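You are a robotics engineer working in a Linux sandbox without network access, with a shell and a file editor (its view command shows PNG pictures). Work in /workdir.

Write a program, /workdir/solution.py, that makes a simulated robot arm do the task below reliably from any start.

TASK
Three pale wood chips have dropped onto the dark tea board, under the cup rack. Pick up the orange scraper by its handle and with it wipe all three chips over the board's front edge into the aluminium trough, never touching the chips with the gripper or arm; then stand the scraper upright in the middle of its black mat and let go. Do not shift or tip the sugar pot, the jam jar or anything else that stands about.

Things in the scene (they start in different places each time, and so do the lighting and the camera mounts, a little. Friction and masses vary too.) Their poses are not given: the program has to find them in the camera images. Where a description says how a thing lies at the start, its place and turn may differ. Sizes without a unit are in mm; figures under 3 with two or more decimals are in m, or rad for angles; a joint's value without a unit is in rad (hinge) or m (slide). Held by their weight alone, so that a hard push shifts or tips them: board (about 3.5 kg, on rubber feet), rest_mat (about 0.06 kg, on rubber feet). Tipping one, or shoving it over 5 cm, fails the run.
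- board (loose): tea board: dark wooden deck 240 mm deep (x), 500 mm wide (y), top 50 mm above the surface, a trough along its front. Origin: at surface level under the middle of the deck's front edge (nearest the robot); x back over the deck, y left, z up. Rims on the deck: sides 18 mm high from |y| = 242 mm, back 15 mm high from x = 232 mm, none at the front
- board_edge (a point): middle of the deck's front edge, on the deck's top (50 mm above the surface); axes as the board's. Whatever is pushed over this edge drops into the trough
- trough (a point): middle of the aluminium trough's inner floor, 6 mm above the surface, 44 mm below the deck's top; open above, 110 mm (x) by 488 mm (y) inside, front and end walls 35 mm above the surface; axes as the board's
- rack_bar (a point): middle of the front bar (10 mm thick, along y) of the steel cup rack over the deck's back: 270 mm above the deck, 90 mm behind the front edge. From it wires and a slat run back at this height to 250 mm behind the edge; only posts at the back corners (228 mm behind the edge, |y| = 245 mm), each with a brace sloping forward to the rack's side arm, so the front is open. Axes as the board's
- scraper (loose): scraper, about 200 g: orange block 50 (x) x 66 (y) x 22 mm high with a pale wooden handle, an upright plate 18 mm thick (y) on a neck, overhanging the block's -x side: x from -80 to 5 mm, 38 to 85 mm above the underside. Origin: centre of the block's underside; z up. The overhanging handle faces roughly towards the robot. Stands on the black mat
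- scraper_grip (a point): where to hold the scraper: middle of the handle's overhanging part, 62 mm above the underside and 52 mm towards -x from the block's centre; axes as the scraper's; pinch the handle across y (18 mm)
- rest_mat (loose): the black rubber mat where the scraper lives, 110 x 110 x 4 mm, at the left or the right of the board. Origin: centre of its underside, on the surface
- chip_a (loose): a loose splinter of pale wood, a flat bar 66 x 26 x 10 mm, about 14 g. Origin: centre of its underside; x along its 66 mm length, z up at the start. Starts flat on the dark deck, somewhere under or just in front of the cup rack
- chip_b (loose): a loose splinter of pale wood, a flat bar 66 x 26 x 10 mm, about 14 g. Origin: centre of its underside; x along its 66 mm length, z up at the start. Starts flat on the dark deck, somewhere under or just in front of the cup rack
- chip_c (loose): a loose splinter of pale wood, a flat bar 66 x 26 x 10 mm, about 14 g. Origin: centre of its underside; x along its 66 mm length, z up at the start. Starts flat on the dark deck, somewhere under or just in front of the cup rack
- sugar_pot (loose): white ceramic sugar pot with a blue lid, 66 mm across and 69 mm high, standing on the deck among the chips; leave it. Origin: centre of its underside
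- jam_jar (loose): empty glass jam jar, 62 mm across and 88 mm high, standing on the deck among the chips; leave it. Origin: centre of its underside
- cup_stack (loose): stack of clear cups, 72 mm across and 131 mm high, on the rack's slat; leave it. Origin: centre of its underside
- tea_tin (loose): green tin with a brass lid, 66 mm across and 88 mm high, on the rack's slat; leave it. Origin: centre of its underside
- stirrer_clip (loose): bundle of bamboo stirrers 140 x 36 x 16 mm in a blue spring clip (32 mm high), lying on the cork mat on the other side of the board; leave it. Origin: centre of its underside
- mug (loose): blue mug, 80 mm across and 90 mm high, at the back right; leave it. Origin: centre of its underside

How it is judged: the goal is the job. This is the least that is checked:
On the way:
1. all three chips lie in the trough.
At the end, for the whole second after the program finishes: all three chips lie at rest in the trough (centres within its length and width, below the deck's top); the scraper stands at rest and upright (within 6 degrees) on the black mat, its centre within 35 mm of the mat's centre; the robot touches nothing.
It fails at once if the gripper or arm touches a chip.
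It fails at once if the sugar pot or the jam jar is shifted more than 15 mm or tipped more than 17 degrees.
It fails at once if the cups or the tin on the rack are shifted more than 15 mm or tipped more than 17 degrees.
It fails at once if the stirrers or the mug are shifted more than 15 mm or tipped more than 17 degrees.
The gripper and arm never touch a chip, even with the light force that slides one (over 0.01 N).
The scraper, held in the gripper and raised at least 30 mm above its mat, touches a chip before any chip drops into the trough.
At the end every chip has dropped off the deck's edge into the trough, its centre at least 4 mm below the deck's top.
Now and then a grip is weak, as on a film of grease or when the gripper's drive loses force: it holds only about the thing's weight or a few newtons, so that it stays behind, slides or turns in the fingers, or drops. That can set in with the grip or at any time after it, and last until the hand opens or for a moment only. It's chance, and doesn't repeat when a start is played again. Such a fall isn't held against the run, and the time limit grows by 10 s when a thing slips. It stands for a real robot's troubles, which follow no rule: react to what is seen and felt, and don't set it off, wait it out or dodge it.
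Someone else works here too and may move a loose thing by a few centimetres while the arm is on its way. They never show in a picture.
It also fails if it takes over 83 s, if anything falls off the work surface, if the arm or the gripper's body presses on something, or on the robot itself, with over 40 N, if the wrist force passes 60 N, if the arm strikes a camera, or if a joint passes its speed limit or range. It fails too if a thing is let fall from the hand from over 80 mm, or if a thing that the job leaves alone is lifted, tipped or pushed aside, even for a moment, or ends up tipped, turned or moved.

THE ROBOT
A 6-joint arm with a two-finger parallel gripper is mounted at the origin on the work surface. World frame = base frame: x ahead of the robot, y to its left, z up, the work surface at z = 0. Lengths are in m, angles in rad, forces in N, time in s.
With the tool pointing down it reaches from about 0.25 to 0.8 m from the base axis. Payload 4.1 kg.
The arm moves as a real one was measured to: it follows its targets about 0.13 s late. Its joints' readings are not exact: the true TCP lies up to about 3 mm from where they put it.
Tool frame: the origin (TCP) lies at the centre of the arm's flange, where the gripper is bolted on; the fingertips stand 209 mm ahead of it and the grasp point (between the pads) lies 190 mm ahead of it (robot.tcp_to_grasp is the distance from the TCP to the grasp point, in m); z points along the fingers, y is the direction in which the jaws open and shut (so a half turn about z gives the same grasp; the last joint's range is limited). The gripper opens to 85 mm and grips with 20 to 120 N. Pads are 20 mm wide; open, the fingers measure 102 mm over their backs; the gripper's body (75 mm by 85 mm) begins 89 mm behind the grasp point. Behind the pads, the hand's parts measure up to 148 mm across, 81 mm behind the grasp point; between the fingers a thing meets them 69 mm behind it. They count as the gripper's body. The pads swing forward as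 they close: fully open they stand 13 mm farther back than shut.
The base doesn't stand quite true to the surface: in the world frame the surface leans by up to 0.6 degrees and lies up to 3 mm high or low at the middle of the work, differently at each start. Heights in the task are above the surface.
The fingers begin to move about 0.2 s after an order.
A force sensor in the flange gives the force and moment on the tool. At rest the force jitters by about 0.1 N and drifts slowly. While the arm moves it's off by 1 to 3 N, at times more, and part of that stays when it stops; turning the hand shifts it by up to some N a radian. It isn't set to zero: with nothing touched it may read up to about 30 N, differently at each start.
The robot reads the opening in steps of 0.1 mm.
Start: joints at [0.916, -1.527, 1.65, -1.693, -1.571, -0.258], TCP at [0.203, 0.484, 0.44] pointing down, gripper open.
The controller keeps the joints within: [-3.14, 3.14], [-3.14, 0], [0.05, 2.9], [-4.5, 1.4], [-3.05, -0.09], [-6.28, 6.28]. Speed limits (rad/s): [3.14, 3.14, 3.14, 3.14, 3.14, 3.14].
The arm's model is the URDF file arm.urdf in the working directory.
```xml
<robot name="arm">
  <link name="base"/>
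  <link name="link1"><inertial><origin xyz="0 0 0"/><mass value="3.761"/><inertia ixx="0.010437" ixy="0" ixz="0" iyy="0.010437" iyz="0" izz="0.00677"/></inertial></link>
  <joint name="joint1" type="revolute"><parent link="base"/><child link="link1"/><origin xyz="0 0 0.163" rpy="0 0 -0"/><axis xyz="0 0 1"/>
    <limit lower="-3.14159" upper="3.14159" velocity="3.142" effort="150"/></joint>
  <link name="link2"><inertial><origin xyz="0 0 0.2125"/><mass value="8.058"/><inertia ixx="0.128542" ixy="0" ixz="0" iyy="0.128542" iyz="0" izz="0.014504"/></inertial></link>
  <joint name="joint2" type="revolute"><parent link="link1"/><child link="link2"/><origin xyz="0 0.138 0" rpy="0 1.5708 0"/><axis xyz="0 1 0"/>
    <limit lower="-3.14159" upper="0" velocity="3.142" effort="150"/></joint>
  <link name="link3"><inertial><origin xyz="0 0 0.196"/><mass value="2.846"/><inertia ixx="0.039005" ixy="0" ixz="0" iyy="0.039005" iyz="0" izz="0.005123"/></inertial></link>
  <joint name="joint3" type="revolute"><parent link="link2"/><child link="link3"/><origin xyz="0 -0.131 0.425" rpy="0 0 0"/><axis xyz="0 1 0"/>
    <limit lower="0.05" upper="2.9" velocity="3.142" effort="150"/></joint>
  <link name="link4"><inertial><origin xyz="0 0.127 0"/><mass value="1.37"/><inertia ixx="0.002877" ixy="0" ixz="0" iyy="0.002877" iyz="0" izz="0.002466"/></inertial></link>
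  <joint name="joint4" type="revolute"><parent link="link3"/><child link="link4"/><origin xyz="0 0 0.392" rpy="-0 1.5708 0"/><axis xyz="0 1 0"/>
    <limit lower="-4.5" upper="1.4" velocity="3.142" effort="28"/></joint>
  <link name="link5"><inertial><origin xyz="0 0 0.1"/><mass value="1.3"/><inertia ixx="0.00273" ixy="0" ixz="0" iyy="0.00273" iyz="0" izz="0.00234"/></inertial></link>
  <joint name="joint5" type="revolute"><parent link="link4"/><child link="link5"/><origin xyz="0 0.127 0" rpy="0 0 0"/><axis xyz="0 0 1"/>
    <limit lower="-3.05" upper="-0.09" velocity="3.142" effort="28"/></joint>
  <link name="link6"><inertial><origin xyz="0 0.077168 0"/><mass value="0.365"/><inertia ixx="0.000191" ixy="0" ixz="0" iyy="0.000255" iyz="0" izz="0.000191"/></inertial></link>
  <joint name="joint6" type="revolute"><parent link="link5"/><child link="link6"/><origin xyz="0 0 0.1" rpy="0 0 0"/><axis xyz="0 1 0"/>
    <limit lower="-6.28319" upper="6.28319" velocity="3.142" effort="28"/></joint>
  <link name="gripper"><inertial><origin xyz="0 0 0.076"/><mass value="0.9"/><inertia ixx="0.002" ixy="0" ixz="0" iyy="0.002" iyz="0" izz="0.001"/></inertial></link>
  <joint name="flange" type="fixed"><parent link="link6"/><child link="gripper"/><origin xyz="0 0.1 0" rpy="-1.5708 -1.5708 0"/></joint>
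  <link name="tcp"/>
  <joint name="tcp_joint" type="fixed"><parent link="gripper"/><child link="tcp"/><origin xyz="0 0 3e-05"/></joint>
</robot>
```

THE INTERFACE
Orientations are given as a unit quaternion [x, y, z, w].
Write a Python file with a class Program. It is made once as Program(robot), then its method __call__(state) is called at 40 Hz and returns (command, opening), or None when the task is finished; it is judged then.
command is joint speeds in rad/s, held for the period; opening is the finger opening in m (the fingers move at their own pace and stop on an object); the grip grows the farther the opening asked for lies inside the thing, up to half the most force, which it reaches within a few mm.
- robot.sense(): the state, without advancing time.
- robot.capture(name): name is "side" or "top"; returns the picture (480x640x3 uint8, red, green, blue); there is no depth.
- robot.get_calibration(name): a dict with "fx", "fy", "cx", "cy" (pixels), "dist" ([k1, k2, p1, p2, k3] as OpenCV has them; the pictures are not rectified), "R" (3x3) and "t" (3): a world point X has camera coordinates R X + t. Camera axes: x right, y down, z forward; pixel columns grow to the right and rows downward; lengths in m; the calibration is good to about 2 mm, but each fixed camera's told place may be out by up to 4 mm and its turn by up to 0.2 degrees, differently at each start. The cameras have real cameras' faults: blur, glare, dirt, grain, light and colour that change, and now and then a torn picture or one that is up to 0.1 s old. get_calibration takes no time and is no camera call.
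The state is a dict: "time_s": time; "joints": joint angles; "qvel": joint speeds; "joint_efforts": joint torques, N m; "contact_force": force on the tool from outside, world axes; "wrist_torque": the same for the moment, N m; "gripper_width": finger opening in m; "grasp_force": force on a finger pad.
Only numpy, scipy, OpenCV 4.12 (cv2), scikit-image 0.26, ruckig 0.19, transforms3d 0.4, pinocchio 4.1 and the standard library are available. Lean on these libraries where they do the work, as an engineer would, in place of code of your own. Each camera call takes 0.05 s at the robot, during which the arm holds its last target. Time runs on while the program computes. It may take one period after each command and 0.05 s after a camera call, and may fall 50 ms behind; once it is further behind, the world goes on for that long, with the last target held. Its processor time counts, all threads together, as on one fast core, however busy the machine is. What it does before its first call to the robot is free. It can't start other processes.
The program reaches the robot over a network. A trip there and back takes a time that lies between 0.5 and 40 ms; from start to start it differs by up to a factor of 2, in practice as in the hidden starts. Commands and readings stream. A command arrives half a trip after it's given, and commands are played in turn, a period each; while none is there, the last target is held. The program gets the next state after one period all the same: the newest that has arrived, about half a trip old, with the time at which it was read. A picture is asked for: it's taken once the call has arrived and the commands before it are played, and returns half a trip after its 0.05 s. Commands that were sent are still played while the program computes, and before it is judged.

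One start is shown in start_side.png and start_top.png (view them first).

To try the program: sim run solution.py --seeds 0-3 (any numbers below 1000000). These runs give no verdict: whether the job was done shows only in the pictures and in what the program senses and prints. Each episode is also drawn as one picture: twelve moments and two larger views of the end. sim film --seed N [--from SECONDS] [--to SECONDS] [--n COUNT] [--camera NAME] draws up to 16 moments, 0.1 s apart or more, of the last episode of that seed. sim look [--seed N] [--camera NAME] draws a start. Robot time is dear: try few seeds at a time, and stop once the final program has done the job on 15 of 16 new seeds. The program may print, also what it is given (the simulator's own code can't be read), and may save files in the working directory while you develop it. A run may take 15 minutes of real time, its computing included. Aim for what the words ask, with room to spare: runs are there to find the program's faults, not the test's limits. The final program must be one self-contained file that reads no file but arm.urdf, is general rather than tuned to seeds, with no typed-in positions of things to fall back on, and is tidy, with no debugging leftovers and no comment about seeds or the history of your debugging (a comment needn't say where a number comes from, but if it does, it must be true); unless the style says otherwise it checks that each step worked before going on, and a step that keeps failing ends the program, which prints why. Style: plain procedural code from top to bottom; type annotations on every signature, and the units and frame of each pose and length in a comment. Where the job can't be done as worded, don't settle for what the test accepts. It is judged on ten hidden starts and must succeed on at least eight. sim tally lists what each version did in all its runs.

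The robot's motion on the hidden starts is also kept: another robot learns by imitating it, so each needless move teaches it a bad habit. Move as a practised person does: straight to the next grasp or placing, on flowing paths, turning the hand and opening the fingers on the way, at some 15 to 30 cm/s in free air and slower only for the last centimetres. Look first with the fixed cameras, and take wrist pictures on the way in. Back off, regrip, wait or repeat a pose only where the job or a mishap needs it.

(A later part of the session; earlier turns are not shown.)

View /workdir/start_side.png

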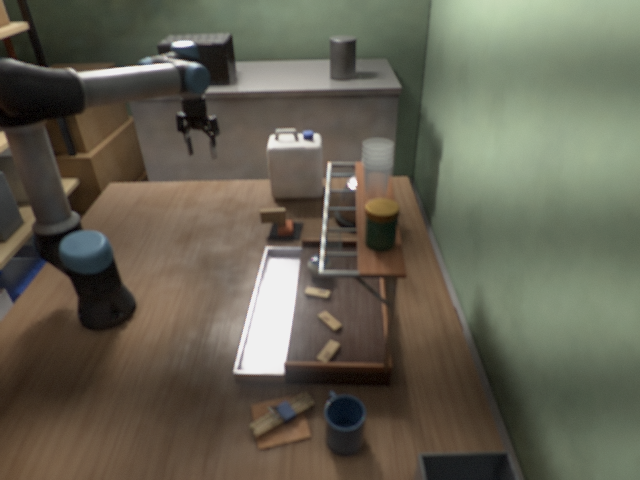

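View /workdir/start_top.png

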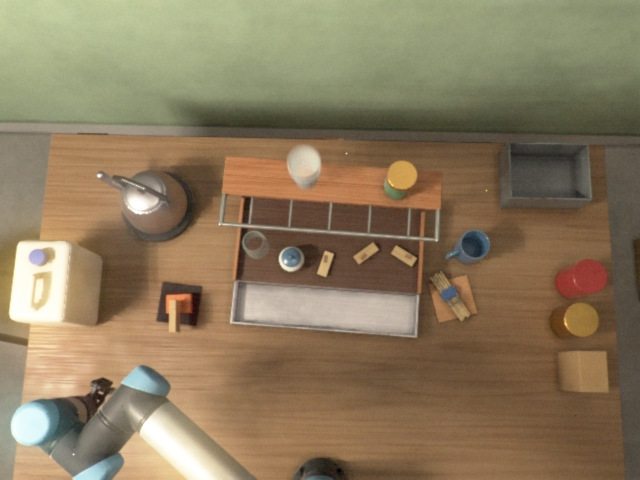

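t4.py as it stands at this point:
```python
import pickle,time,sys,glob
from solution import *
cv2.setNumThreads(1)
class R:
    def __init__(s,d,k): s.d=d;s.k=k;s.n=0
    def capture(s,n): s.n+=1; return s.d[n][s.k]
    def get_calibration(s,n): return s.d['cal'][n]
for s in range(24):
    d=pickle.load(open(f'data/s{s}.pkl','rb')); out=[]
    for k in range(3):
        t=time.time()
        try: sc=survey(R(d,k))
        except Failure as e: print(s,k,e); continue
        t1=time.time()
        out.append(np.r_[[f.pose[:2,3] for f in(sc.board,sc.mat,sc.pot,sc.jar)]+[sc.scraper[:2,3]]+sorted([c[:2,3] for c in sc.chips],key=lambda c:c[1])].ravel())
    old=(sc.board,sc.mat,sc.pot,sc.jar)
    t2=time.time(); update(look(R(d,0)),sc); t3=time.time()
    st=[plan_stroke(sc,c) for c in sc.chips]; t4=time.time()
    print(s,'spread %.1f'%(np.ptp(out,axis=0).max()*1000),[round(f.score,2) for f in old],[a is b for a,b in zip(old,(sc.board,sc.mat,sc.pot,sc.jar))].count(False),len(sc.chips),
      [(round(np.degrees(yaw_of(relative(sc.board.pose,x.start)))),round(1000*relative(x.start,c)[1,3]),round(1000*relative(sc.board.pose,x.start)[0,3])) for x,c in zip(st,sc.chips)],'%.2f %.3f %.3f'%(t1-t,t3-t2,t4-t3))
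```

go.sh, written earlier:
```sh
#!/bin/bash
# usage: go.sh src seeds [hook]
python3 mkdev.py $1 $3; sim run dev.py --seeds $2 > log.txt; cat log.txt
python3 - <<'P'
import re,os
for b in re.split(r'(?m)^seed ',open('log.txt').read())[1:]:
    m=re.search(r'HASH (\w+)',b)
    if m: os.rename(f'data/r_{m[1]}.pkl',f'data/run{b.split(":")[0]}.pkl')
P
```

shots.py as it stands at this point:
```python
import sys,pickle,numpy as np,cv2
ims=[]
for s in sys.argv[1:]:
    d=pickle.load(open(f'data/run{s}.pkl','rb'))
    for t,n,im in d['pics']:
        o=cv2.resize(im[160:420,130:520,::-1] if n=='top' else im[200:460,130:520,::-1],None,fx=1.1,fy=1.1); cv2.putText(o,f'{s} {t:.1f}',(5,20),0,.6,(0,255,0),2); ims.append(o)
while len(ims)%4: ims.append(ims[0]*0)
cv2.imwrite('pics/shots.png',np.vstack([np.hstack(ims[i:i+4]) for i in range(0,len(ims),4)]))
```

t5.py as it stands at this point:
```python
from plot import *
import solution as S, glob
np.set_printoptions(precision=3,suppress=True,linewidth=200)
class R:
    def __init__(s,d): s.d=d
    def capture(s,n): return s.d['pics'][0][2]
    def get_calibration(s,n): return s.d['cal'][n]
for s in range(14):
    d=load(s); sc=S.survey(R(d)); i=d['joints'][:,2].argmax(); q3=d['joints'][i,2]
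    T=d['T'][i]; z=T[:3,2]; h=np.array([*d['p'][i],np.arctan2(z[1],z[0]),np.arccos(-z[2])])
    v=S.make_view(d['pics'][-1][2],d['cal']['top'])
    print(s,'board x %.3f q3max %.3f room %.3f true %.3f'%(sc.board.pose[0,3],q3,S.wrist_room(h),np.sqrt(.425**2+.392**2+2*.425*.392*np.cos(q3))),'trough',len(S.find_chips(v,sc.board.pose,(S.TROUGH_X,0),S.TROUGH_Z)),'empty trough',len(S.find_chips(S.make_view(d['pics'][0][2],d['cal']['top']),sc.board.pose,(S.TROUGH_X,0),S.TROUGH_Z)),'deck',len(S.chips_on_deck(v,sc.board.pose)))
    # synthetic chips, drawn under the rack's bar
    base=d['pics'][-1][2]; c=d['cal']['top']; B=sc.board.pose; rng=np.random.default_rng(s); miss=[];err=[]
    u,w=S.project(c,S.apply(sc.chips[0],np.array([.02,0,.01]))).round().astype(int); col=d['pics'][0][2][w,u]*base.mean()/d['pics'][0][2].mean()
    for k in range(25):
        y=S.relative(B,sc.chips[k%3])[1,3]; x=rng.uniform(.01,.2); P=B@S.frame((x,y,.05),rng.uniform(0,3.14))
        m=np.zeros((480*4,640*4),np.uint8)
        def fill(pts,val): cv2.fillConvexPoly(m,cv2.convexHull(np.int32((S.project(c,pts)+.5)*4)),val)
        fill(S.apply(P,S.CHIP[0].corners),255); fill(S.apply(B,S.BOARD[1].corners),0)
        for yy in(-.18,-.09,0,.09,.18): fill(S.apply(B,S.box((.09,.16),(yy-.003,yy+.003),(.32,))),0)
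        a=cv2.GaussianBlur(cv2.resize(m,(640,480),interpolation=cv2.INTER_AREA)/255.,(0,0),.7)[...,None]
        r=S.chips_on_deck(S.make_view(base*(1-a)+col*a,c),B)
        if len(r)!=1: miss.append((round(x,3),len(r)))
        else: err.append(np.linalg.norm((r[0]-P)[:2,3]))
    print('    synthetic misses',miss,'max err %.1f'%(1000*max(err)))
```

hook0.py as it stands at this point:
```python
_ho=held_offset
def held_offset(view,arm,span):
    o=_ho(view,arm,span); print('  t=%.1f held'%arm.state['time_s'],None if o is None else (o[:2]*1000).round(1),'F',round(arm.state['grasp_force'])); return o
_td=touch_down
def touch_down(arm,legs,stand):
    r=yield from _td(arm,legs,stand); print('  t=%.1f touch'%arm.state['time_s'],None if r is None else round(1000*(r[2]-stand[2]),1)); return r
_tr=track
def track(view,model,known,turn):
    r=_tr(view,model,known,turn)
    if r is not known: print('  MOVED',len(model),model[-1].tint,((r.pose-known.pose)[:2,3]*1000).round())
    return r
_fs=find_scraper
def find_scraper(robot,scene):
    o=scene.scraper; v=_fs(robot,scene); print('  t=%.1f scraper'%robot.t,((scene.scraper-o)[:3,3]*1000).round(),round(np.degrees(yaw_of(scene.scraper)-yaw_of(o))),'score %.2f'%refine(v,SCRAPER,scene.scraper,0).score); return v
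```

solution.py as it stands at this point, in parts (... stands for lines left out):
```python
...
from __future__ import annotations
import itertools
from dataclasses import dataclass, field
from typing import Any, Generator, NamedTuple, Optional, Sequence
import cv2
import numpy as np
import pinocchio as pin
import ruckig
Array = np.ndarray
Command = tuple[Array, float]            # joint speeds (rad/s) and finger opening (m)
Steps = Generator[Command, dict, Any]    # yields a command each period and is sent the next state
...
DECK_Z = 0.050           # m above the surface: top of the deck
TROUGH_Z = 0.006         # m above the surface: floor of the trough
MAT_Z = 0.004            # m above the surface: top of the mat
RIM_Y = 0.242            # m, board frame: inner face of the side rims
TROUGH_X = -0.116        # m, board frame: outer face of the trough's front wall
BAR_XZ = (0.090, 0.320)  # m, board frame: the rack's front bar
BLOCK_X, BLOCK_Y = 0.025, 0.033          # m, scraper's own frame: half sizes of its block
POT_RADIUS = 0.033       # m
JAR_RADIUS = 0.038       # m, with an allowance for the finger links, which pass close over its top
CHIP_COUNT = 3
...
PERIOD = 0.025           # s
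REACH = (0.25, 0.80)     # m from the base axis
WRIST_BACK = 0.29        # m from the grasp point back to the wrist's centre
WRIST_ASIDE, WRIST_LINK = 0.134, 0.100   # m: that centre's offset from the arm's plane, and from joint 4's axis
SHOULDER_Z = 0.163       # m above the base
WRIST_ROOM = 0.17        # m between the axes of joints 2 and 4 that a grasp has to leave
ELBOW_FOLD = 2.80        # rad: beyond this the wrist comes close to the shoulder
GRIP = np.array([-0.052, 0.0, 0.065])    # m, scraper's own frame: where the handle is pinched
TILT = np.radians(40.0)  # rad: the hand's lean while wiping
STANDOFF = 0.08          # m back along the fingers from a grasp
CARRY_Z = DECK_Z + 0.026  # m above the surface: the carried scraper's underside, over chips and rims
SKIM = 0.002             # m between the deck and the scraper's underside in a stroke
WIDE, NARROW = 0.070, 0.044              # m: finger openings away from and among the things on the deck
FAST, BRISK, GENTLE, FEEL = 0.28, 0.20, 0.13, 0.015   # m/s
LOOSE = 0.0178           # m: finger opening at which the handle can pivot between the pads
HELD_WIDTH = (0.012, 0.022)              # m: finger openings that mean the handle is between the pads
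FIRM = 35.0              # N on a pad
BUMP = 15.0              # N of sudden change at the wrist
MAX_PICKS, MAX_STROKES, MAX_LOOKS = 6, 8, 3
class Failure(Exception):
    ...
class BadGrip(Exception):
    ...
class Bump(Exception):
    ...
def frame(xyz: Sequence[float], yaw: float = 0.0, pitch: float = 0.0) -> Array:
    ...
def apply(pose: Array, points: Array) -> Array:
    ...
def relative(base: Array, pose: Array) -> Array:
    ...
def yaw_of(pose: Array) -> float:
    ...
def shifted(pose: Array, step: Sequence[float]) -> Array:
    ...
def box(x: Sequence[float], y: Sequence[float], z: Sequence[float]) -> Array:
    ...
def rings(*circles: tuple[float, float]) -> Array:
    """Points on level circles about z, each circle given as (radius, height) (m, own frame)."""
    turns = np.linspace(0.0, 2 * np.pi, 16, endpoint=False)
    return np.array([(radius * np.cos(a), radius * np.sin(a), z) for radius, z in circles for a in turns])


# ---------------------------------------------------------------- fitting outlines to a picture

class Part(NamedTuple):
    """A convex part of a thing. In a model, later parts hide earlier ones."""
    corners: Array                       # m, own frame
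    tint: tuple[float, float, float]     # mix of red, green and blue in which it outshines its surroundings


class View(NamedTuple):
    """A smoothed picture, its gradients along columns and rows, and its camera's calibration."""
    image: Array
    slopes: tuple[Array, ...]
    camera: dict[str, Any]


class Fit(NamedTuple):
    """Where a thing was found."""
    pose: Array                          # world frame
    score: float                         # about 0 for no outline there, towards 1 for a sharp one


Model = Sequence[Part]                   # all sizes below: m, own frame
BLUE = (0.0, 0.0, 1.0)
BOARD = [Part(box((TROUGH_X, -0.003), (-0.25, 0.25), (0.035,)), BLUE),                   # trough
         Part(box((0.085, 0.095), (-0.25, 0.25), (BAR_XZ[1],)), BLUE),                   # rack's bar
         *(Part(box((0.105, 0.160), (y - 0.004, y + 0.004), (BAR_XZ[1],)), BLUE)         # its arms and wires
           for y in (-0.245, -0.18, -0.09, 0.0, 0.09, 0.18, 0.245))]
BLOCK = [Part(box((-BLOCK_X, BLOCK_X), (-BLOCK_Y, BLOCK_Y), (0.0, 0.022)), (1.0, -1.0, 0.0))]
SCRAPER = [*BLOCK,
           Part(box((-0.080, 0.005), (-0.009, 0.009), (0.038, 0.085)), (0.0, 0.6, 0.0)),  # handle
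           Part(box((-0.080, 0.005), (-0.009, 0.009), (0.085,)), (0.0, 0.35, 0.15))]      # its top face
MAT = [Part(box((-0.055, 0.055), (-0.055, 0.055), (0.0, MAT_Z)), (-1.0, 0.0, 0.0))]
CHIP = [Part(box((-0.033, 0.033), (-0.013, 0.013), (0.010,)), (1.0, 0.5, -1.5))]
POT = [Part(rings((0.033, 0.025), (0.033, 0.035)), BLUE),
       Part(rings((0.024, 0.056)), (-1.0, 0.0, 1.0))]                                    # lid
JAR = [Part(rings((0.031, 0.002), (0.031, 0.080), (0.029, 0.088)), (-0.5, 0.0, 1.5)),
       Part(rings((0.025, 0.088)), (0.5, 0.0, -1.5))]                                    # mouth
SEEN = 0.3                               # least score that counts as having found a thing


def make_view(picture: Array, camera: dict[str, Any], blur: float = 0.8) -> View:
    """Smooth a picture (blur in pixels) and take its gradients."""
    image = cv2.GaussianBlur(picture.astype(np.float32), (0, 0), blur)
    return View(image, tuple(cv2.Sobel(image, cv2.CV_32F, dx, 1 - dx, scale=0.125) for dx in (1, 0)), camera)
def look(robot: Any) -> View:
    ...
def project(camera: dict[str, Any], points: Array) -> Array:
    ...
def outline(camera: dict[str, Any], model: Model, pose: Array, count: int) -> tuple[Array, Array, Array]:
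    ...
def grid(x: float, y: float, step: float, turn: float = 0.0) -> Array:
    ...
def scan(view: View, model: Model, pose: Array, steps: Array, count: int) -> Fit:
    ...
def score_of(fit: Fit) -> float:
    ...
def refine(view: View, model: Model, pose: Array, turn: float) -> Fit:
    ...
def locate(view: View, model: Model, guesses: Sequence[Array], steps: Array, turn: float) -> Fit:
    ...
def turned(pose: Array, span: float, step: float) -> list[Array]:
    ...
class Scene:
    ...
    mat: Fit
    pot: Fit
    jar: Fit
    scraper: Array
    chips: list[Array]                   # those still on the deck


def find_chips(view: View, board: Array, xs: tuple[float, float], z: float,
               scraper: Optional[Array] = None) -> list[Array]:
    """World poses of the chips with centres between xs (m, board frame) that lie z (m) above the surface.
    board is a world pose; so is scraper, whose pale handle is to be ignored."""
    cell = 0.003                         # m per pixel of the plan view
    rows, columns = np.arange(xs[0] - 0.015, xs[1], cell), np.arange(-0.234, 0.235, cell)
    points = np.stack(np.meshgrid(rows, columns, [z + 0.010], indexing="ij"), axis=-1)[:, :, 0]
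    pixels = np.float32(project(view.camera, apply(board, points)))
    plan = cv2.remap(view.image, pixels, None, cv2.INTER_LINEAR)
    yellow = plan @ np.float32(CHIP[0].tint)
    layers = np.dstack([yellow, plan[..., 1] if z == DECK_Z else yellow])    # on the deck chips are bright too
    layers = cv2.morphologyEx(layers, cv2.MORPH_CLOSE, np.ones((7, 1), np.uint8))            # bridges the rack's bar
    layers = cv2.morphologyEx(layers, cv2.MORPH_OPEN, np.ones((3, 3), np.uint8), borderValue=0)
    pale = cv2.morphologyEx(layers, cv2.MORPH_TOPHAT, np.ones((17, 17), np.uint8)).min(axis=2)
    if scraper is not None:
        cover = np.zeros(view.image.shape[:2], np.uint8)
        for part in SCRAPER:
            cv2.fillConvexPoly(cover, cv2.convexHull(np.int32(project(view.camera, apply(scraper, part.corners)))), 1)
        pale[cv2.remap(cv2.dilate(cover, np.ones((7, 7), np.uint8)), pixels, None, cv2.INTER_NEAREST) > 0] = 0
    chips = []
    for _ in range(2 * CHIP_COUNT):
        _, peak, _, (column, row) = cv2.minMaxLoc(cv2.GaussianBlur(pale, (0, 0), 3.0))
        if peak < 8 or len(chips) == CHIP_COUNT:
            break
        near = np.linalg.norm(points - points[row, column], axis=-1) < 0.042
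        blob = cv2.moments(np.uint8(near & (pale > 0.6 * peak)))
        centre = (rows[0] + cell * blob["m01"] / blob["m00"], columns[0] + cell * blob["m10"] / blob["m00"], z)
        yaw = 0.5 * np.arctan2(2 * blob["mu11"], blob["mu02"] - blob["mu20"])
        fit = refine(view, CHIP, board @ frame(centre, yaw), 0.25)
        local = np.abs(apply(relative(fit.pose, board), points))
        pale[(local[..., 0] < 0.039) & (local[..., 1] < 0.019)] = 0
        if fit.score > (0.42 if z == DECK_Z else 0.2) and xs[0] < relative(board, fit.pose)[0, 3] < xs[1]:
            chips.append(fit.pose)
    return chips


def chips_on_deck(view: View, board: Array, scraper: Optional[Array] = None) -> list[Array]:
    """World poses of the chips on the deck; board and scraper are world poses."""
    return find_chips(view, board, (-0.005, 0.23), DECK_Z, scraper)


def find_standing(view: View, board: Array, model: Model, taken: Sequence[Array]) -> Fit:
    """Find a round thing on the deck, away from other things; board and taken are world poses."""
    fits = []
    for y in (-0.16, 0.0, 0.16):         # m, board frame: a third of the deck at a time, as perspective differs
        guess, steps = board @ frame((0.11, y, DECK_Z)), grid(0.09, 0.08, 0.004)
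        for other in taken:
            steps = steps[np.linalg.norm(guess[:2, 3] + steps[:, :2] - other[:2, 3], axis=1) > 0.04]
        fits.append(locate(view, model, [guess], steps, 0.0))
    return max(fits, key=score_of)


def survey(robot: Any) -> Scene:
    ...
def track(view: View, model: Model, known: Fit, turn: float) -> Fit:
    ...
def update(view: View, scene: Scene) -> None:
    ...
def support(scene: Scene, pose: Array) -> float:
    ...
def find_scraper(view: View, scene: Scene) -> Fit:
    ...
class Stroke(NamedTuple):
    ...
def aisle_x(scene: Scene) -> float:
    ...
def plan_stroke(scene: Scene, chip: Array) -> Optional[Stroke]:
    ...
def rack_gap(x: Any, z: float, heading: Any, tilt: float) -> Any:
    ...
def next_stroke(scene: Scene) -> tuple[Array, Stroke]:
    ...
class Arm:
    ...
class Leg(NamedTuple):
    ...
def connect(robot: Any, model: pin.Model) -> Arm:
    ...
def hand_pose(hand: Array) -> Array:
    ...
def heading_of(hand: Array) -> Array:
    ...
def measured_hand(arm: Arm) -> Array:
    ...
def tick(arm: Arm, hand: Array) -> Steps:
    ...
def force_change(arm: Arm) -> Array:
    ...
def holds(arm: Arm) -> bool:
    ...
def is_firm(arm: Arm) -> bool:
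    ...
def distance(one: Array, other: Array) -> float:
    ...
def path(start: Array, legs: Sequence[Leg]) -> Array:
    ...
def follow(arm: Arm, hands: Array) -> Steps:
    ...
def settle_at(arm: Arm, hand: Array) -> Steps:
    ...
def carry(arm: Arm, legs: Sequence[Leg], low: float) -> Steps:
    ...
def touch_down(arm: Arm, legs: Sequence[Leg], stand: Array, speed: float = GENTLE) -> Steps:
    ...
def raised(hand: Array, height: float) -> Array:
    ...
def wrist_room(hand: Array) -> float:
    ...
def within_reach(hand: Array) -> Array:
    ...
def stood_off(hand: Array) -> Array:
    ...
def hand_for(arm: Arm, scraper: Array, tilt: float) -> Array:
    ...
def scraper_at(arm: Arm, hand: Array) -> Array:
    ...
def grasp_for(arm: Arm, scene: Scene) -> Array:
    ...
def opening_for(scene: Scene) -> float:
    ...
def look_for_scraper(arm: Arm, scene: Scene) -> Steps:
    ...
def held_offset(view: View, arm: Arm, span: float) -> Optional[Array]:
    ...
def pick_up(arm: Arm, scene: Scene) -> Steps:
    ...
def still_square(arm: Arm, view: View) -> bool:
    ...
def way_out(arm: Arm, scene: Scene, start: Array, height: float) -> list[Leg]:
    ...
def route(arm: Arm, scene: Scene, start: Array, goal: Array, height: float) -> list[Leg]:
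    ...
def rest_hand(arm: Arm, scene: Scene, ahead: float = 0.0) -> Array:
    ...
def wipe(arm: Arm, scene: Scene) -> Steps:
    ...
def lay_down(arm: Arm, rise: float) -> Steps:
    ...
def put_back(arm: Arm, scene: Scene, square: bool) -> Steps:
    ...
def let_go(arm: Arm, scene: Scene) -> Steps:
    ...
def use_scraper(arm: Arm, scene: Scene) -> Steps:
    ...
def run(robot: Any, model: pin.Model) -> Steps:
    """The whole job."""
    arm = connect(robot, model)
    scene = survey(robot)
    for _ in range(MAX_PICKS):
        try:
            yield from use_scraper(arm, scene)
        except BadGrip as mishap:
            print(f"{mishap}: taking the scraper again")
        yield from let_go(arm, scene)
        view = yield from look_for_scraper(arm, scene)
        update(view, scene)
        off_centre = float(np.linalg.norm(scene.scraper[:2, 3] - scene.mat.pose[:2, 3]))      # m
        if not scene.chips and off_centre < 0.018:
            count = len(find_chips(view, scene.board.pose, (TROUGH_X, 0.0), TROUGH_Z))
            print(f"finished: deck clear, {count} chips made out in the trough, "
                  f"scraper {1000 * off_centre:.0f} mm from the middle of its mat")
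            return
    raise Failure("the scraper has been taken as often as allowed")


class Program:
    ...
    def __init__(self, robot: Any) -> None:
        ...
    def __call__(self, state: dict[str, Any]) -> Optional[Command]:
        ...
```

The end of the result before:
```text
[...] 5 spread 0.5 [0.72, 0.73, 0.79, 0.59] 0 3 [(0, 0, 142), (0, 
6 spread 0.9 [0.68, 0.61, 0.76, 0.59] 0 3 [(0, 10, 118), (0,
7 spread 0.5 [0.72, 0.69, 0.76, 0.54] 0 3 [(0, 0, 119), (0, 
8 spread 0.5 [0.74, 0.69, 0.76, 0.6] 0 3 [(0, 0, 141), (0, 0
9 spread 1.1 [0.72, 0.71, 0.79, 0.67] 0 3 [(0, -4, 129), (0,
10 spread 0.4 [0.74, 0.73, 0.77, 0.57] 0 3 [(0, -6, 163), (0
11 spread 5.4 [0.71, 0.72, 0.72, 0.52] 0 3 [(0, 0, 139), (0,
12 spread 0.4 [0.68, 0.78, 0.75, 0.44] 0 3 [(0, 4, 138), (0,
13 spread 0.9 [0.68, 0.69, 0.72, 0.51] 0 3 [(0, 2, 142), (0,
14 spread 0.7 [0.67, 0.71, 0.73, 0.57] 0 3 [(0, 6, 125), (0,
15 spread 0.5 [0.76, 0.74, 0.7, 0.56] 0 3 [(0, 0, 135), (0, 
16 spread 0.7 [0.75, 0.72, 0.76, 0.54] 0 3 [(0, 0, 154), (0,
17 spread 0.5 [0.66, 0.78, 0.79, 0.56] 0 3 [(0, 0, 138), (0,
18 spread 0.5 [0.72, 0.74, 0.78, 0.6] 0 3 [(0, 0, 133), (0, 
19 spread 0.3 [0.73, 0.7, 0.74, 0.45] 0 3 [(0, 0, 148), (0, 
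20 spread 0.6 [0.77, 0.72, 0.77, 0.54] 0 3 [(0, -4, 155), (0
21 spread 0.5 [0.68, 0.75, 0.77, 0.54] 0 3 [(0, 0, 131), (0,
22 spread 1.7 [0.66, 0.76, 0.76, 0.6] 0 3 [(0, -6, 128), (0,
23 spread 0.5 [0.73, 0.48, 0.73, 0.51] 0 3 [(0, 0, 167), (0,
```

```bash
cd /workdir; cat > finals.py <<'E'
import sys,pickle,numpy as np,cv2
ims=[]
for s in sys.argv[1:]:
    d=pickle.load(open(f'data/run{s}.pkl','rb')); im=d['pics'][-1][2]
    o=cv2.resize(im[200:370,140:510,::-1],None,fx=2.1,fy=2.1,interpolation=cv2.INTER_CUBIC); cv2.putText(o,f'{s}',(5,20),0,.7,(0,255,0),2); ims.append(o)
while len(ims)%2: ims.append(ims[0]*0)
cv2.imwrite('pics/finals.png',np.vstack([np.hstack(ims[i:i+2]) for i in range(0,len(ims),2)]))
E
python3 finals.py 0 3 7 11
```

View /workdir/pics/finals.png

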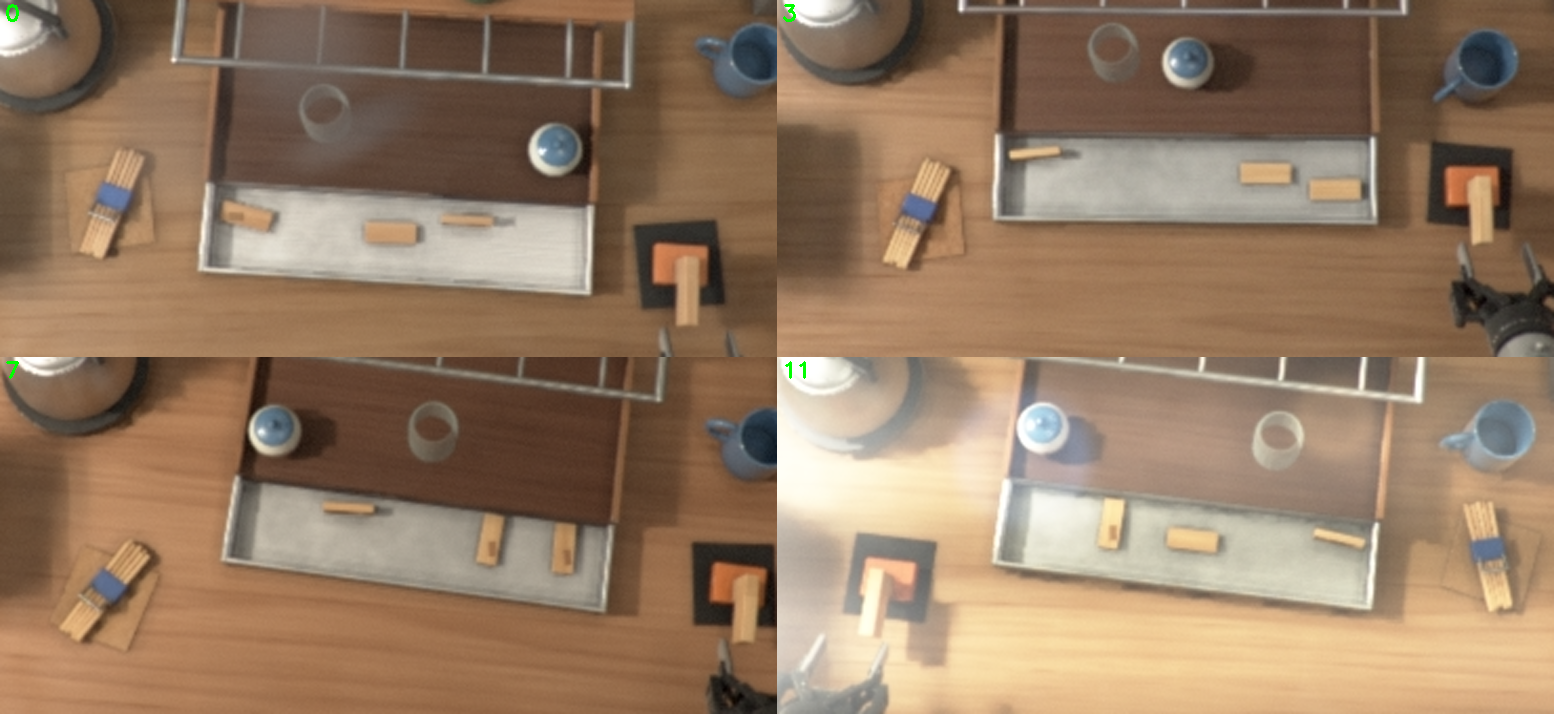

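```bash
cd /workdir; python3 - <<'E'
s=open('solution.py').read()
def rep(a,b):
    global s
    assert s.count(a)==1,a
    s=s.replace(a,b)
def between(a,b,new):
    global s
    i=s.index(a); j=s.index(b,i); s=s[:i]+new+s[j:]
between("def find_chips","def find_standing",'''def plan_grid(view: View, board: Array, xs: tuple[float, float], z: float) -> tuple[Array, Array]:
    """A level grid between the rims, over xs at height z: its points (m, board frame; rows along x)
    and their pixels. board is a world pose."""
    axes = np.meshgrid(np.arange(*xs, CELL), np.arange(-0.234, 0.235, CELL), [z], indexing="ij")
    points = np.stack(axes, axis=-1)[:, :, 0]
    return points, np.float32(project(view.camera, apply(board, points)))


def chips_on_deck(view: View, board: Array, scraper: Optional[Array] = None) -> list[Array]:
    """World poses of the chips on the deck. board is a world pose; so is scraper, which is to be ignored."""
    points, pixels = plan_grid(view, board, (-0.021, 0.23), DECK_Z + 0.010)
    plan = cv2.remap(view.image, pixels, None, cv2.INTER_LINEAR)
    layers = np.dstack([plan @ np.float32(CHIP[0].tint), plan[..., 1]])      # chips are yellower and brighter
    layers[points[..., 0] < 0.003, 1] = np.median(layers[..., 1])            # than the deck, unlike the trough
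    layers = cv2.morphologyEx(layers, cv2.MORPH_CLOSE, np.ones((7, 1), np.uint8))     # bridges the rack's bar
    layers = cv2.morphologyEx(layers, cv2.MORPH_OPEN, np.ones((3, 3), np.uint8), borderValue=0)
    pale = cv2.morphologyEx(layers, cv2.MORPH_TOPHAT, np.ones((17, 17), np.uint8)).min(axis=2)
    if scraper is not None:
        cover = np.zeros(view.image.shape[:2], np.uint8)
        for part in SCRAPER:
            cv2.fillConvexPoly(cover, cv2.convexHull(np.int32(project(view.camera, apply(scraper, part.corners)))), 1)
        pale[cv2.remap(cv2.dilate(cover, np.ones((7, 7), np.uint8)), pixels, None, cv2.INTER_NEAREST) > 0] = 0
    chips = []
    for _ in range(2 * CHIP_COUNT):
        _, peak, _, (column, row) = cv2.minMaxLoc(cv2.GaussianBlur(pale, (0, 0), 3.0))
        if peak < 8 or len(chips) == CHIP_COUNT:
            break
        blob = points[(np.linalg.norm(points - points[row, column], axis=-1) < 0.05) & (pale > 0.6 * peak)][:, :2]
        if len(blob) < 3:
            break
        length_axis = np.linalg.eigh(np.cov(blob.T))[1][:, 1]
        guess = frame((*blob.mean(axis=0), DECK_Z), np.arctan2(length_axis[1], length_axis[0]))
        fit = refine(view, CHIP, board @ guess, 0.25)
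        local = np.abs(apply(relative(fit.pose, board), points))
        pale[(local[..., 0] < 0.039) & (local[..., 1] < 0.019)] = 0
        if fit.score > 0.42 and relative(board, fit.pose)[0, 3] > -0.005:
            chips.append(fit.pose)
    return chips


def count_in_trough(view: View, board: Array) -> int:
    """How many chips can be made out in the trough, flat or on edge; board is a world pose."""
    _, pixels = plan_grid(view, board, (-0.1, 0.0), TROUGH_Z + 0.010)
    yellow = cv2.remap(view.image, pixels, None, cv2.INTER_LINEAR) @ np.float32(CHIP[0].tint)
    yellow -= np.median(yellow)
    _, _, stats, _ = cv2.connectedComponentsWithStats(np.uint8(yellow > max(0.45 * yellow.max(), 25.0)))
    faces = stats[1:, cv2.CC_STAT_AREA] * CELL ** 2 / (0.066 * 0.026)        # blob areas, in chip faces
    return int(np.maximum(np.round(faces[faces > 0.2]), 1).sum())


''')
rep("SEEN = 0.3 ","CELL = 0.003                             # m per pixel of a plan view\nSEEN = 0.3 ")
between("            count = len(find_chips","            return\n",'''            print(f"finished: deck clear, {count_in_trough(view, scene.board.pose)} chips made out in the trough, "
                  f"scraper {1000 * off_centre:.0f} mm from the middle of its mat")
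''')
open('solution.py','w').write(s)
t=open('t5.py').read()
t=t.replace("len(S.find_chips(v,sc.board.pose,(S.TROUGH_X,0),S.TROUGH_Z))","S.count_in_trough(v,sc.board.pose)").replace("len(S.find_chips(S.make_view(d['pics'][0][2],d['cal']['top']),sc.board.pose,(S.TROUGH_X,0),S.TROUGH_Z))","S.count_in_trough(S.make_view(d['pics'][0][2],d['cal']['top']),sc.board.pose)")
open('t5.py','w').write(t)
h=open('hook0.py').read()
h=h.replace("def touch_down(arm,legs,stand):","def touch_down(arm,legs,stand,*a):").replace("_td(arm,legs,stand)","_td(arm,legs,stand,*a)")
h=h[:h.index('_fs=')]+'''_fs=find_scraper
def find_scraper(view,scene):
    o=scene.scraper; f=_fs(view,scene); print('  scraper',((f.pose-o)[:3,3]*1000).round(),round(np.degrees(yaw_of(f.pose)-yaw_of(o))),'score %.2f'%f.score); return f
'''
open('hook0.py','w').write(h)
E
OMP_NUM_THREADS=1 python3 t5.py | paste - - | cut -c1-20,50-; OMP_NUM_THREADS=1 python3 t4.py | cut -c1-50 | awk '{printf "%s:%s/%s ",$1,$3,$9}'
cat > hookn.py <<'E'
_sv=survey
def survey(robot):
    sc=_sv(robot); k=_seed(robot.get_calibration('top'))
    if k in NUDGE:
        r=np.random.default_rng(k)
        def nd(p,t):
            a=r.uniform(0,6.28); return shifted(p,(.03*np.cos(a),.03*np.sin(a),0,r.uniform(-t,t)))
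        sc.scraper=nd(sc.scraper,.3); sc.chips=[nd(c,.3) for c in sc.chips]
        sc.mat=Fit(nd(sc.mat.pose,.2),sc.mat.score); sc.pot=Fit(nd(sc.pot.pose,0),sc.pot.score); sc.jar=Fit(nd(sc.jar.pose,0),sc.jar.score)
        if NUDGE[k]: sc.board=Fit(shifted(sc.board.pose,(-.012,.025,0,.03)),sc.board.score)
    return sc
E
(cat hook0.py hookf.py hookn.py; echo "NUDGE={14:0,15:1}; SPOOF=False; SCEN={16:(1.3,.0178,99,0),17:(4.0,.0178,99,0),18:(1.2,.0178,.3,0),19:(14.6,.0178,99,0)}") > h1.py; ./go.sh solution.py 14-19 h1.py | grep -v "HASH\|drawn"
```

```text
0 board x 0.526 q3ma trough 3 empty trough 0 deck 0	    synthetic misses [] max err 5.9
1 board x 0.507 q3ma trough 3 empty trough 0 deck 0	    synthetic misses [] max err 11.6
2 board x 0.574 q3ma trough 3 empty trough 0 deck 0	    synthetic misses [] max err 6.1
3 board x 0.577 q3ma trough 3 empty trough 0 deck 0	    synthetic misses [] max err 5.5
4 board x 0.559 q3ma trough 3 empty trough 0 deck 0	    synthetic misses [] max err 13.7
5 board x 0.573 q3ma trough 3 empty trough 0 deck 0	    synthetic misses [] max err 12.8
6 board x 0.572 q3ma trough 3 empty trough 0 deck 0	    synthetic misses [] max err 4.4
7 board x 0.590 q3ma trough 3 empty trough 0 deck 0	    synthetic misses [] max err 5.0
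8 board x 0.508 q3ma trough 3 empty trough 0 deck 0	    synthetic misses [] max err 6.3
9 board x 0.591 q3ma trough 3 empty trough 0 deck 0	    synthetic misses [] max err 2.0
10 board x 0.567 q3m9 trough 3 empty trough 0 deck 0	    synthetic misses [] max err 12.6
11 board x 0.584 q3m9 trough 3 empty trough 0 deck 0	    synthetic misses [] max err 2.5
12 board x 0.555 q3m7 trough 3 empty trough 0 deck 0	    synthetic misses [] max err 15.2
13 board x 0.607 q3m6 trough 3 empty trough 0 deck 0	    synthetic misses [] max err 7.9
0:0.5/3 1:0.5/3 2:0.6/3 3:0.3/3 4:0.5/3 5:0.5/3 6:0.8/3 7:0.5/3 8:0.5/3 9:1.0/3 10:0.4/3 11:4.6/3 12:0.5/3 13:0.9/3 14:0.6/3 15:0.5/3 16:0.7/3 17:0.5/3 18:0.5/3 19:0.5/3 20:0.6/3 21:0.4/3 22:1.7/3 23:0.5/3 seed 14: ran (23.69 s, 0.28 s of it while the program computed)
  peaks (forces smoothed over 0.04 s; joint_speed as a share of its limit): {'wrist_N': 5.8, 'joint_speed': 0.3}
  printed:
    SCEN None
      scraper [-15.  27.   0.] 5 score 0.54
      t=4.3 held [-0.5  1.5] F 60
      t=6.0 held [-1.5  3.7] F 60
      MOVED 1 (-1.0, 0.0, 0.0) [29. -6.]
      MOVED 2 (-1.0, 0.0, 1.0) [ 1. 30.]
      MOVED 2 (0.5, 0.0, -1.5) [18. 24.]
      t=8.0 touch 2.5
      t=10.7 held [-1.2  6. ] F 60
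      t=12.3 touch 2.7
      t=14.2 held [-1.3  6.7] F 60
      t=16.0 touch 1.8
      t=20.3 held [ 0.  -0.7] F 60
      t=21.2 touch 3.4
      scraper [ 3.  2. -3.] 2 score 0.51
    finished: deck clear, 3 chips made out in the trough, scraper 3 mm from the middle of its mat
seed 15: ran (23.95 s, 0.29 s of it while the program computed)
  peaks (forces smoothed over 0.04 s; joint_speed as a share of its limit): {'wrist_N': 7.1, 'joint_speed': 0.38}
  printed:
    SCEN None
      scraper [11. 28.  0.] -11 score 0.52
      t=4.0 held [0.  2.3] F 60
      t=5.4 held [-1.5  2.3] F 59
      MOVED 9 (0.0, 0.0, 1.0) [ 12. -25.]
      MOVED 1 (-1.0, 0.0, 0.0) [29. -8.]
      MOVED 2 (-1.0, 0.0, 1.0) [-6. 30.]
      MOVED 2 (0.5, 0.0, -1.5) [28. 10.]
      t=7.7 touch -0.2
      t=10.4 held [0.  3.7] F 59
      t=12.4 touch -0.6
      t=14.6 held [-0.7  5.3] F 60
      t=16.5 touch 0.3
      t=20.5 held [ 0.  -0.7] F 60
      t=21.4 touch 3.6
      scraper [ 2.  2. -4.] 3 score 0.49
    finished: deck clear, 3 chips made out in the trough, scraper 2 mm from the middle of its mat
seed 16: ran (32.62 s, 0.3 s of it while the program computed)
  peaks (forces smoothed over 0.04 s; joint_speed as a share of its limit): {'wrist_N': 15.34, 'joint_speed': 0.36}
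  printed:
    SCEN (1.3, 0.0178, 99, 0)
      scraper [1. 0. 0.] 0 score 0.60
      t=5.6 held [ 0.5 -3. ] F 60
      fault at 6.9
    the scraper may have shifted in the fingers: standing it on the mat
      t=8.7 touch 44.2
      fault ends 10.2
      scraper [-25.  -1. -18.] -1 score 0.51
      scraper [ 0. -1.  0.] 0 score 0.52
      t=13.4 held [ 3.5 -1.5] F 60
      t=15.2 held [-3.7 -3.5] F 60
      t=17.1 touch -1.6
      t=19.1 held [ 3.  -3.7] F 60
      t=21.0 touch 0.2
      t=23.4 held [-0.5 -4.3] F 60
      t=25.3 touch -0.5
      t=29.1 held [-2.5 -0.5] F 60
      t=30.1 touch 2.0
      scraper [ 2.  0. -2.] 0 score 0.58
    finished: deck clear, 3 chips made out in the trough, scraper 2 mm from the middle of its mat
seed 17: ran (29.34 s, 0.25 s of it while the program computed)
  peaks (forces smoothed over 0.04 s; joint_speed as a share of its limit): {'wrist_N': 5.91, 'joint_speed': 0.36}
  printed:
    SCEN (4.0, 0.0178, 99, 0)
      scraper [ 0. -0.  0.] 0 score 0.57
      t=3.6 held [0.5 5.3] F 61
      t=5.7 held [-2.5  2.5] F 60
      fault at 7.5
      t=7.6 touch -1.0
    the grip is weak: taking the scraper again
      fault ends 7.8
      scraper [-3. -1. -1.] -3 score 0.55
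      t=10.4 held [-0.5  0. ] F 60
      t=11.8 held [ 7.3 -0.5] F 60
      t=11.8 held [4.7 0. ] F 60
      t=14.0 touch 0.5
      t=16.0 held [-3.   4.5] F 60
      t=17.9 touch 0.6
      t=20.2 held [-0.7  5. ] F 60
      t=22.1 touch 0.5
      t=26.0 held [ 1.5 -0.7] F 60
      t=26.8 touch 4.7
      scraper [ 1.  0. -5.] 1 score 0.54
    finished: deck clear, 3 chips made out in the trough, scraper 1 mm from the middle of its mat
seed 18: ran (29.92 s, 0.17 s of it while the program computed)
  peaks (forces smoothed over 0.04 s; joint_speed as a share of its limit): {'wrist_N': 24.98, 'joint_speed': 0.33}
  printed:
    SCEN (1.2, 0.0178, 0.3, 0)
      scraper [0. 0. 0.] 0 score 0.51
      t=3.7 held [-0.7  2.5] F 60
      fault at 4.8
    the scraper may have shifted in the fingers: standing it on the mat
      fault ends 5.1
      t=7.4 touch 13.5
      scraper [-15.   2. -14.] 5 score 0.53
      t=10.3 held [ 0.7 -0.5] F 60
      t=11.8 held [-1.7  2.5] F 59
      t=13.6 touch 1.6
      t=15.9 held [-1.3  3.7] F 59
      t=17.8 touch 0.7
      t=20.3 held [-0.5  9.5] F 60
      t=22.3 touch 0.6
      t=26.3 held [3.5 0.5] F 60
      t=27.4 touch 1.8
      scraper [ 0.  1. -2.] 1 score 0.51
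    finished: deck clear, 3 chips made out in the trough, scraper 1 mm from the middle of its mat
seed 19: ran (28.72 s, 0.27 s of it while the program computed)
  peaks (forces smoothed over 0.04 s; joint_speed as a share of its limit): {'wrist_N': 12.57, 'joint_speed': 0.33}
  printed:
    SCEN (14.6, 0.0178, 99, 0)
      scraper [0. 0. 0.] 0 score 0.47
      t=3.7 held [0.  3.5] F 60
      t=5.6 held [-2.3  3.7] F 60
      t=7.4 touch 0.8
      t=9.9 held [1.3 3.7] F 60
      t=11.8 touch 0.1
      t=13.9 held [0. 6.] F 60
      t=15.7 touch 0.2
      fault at 18.2
    the scraper may have shifted in the fingers: standing it on the mat
      t=20.2 touch 33.0
      fault ends 21.4
      scraper [-4.  1. -6.] 1 score 0.42
      t=24.1 held [1.3 0.5] F 60
      t=25.1 held [-2.3 -0.5] F 59
      t=26.2 touch 0.4
      scraper [ 0. -1. -0.] 1 score 0.48
    finished: deck clear, 3 chips made out in the trough, scraper 1 mm from the middle of its mat
6 run
```

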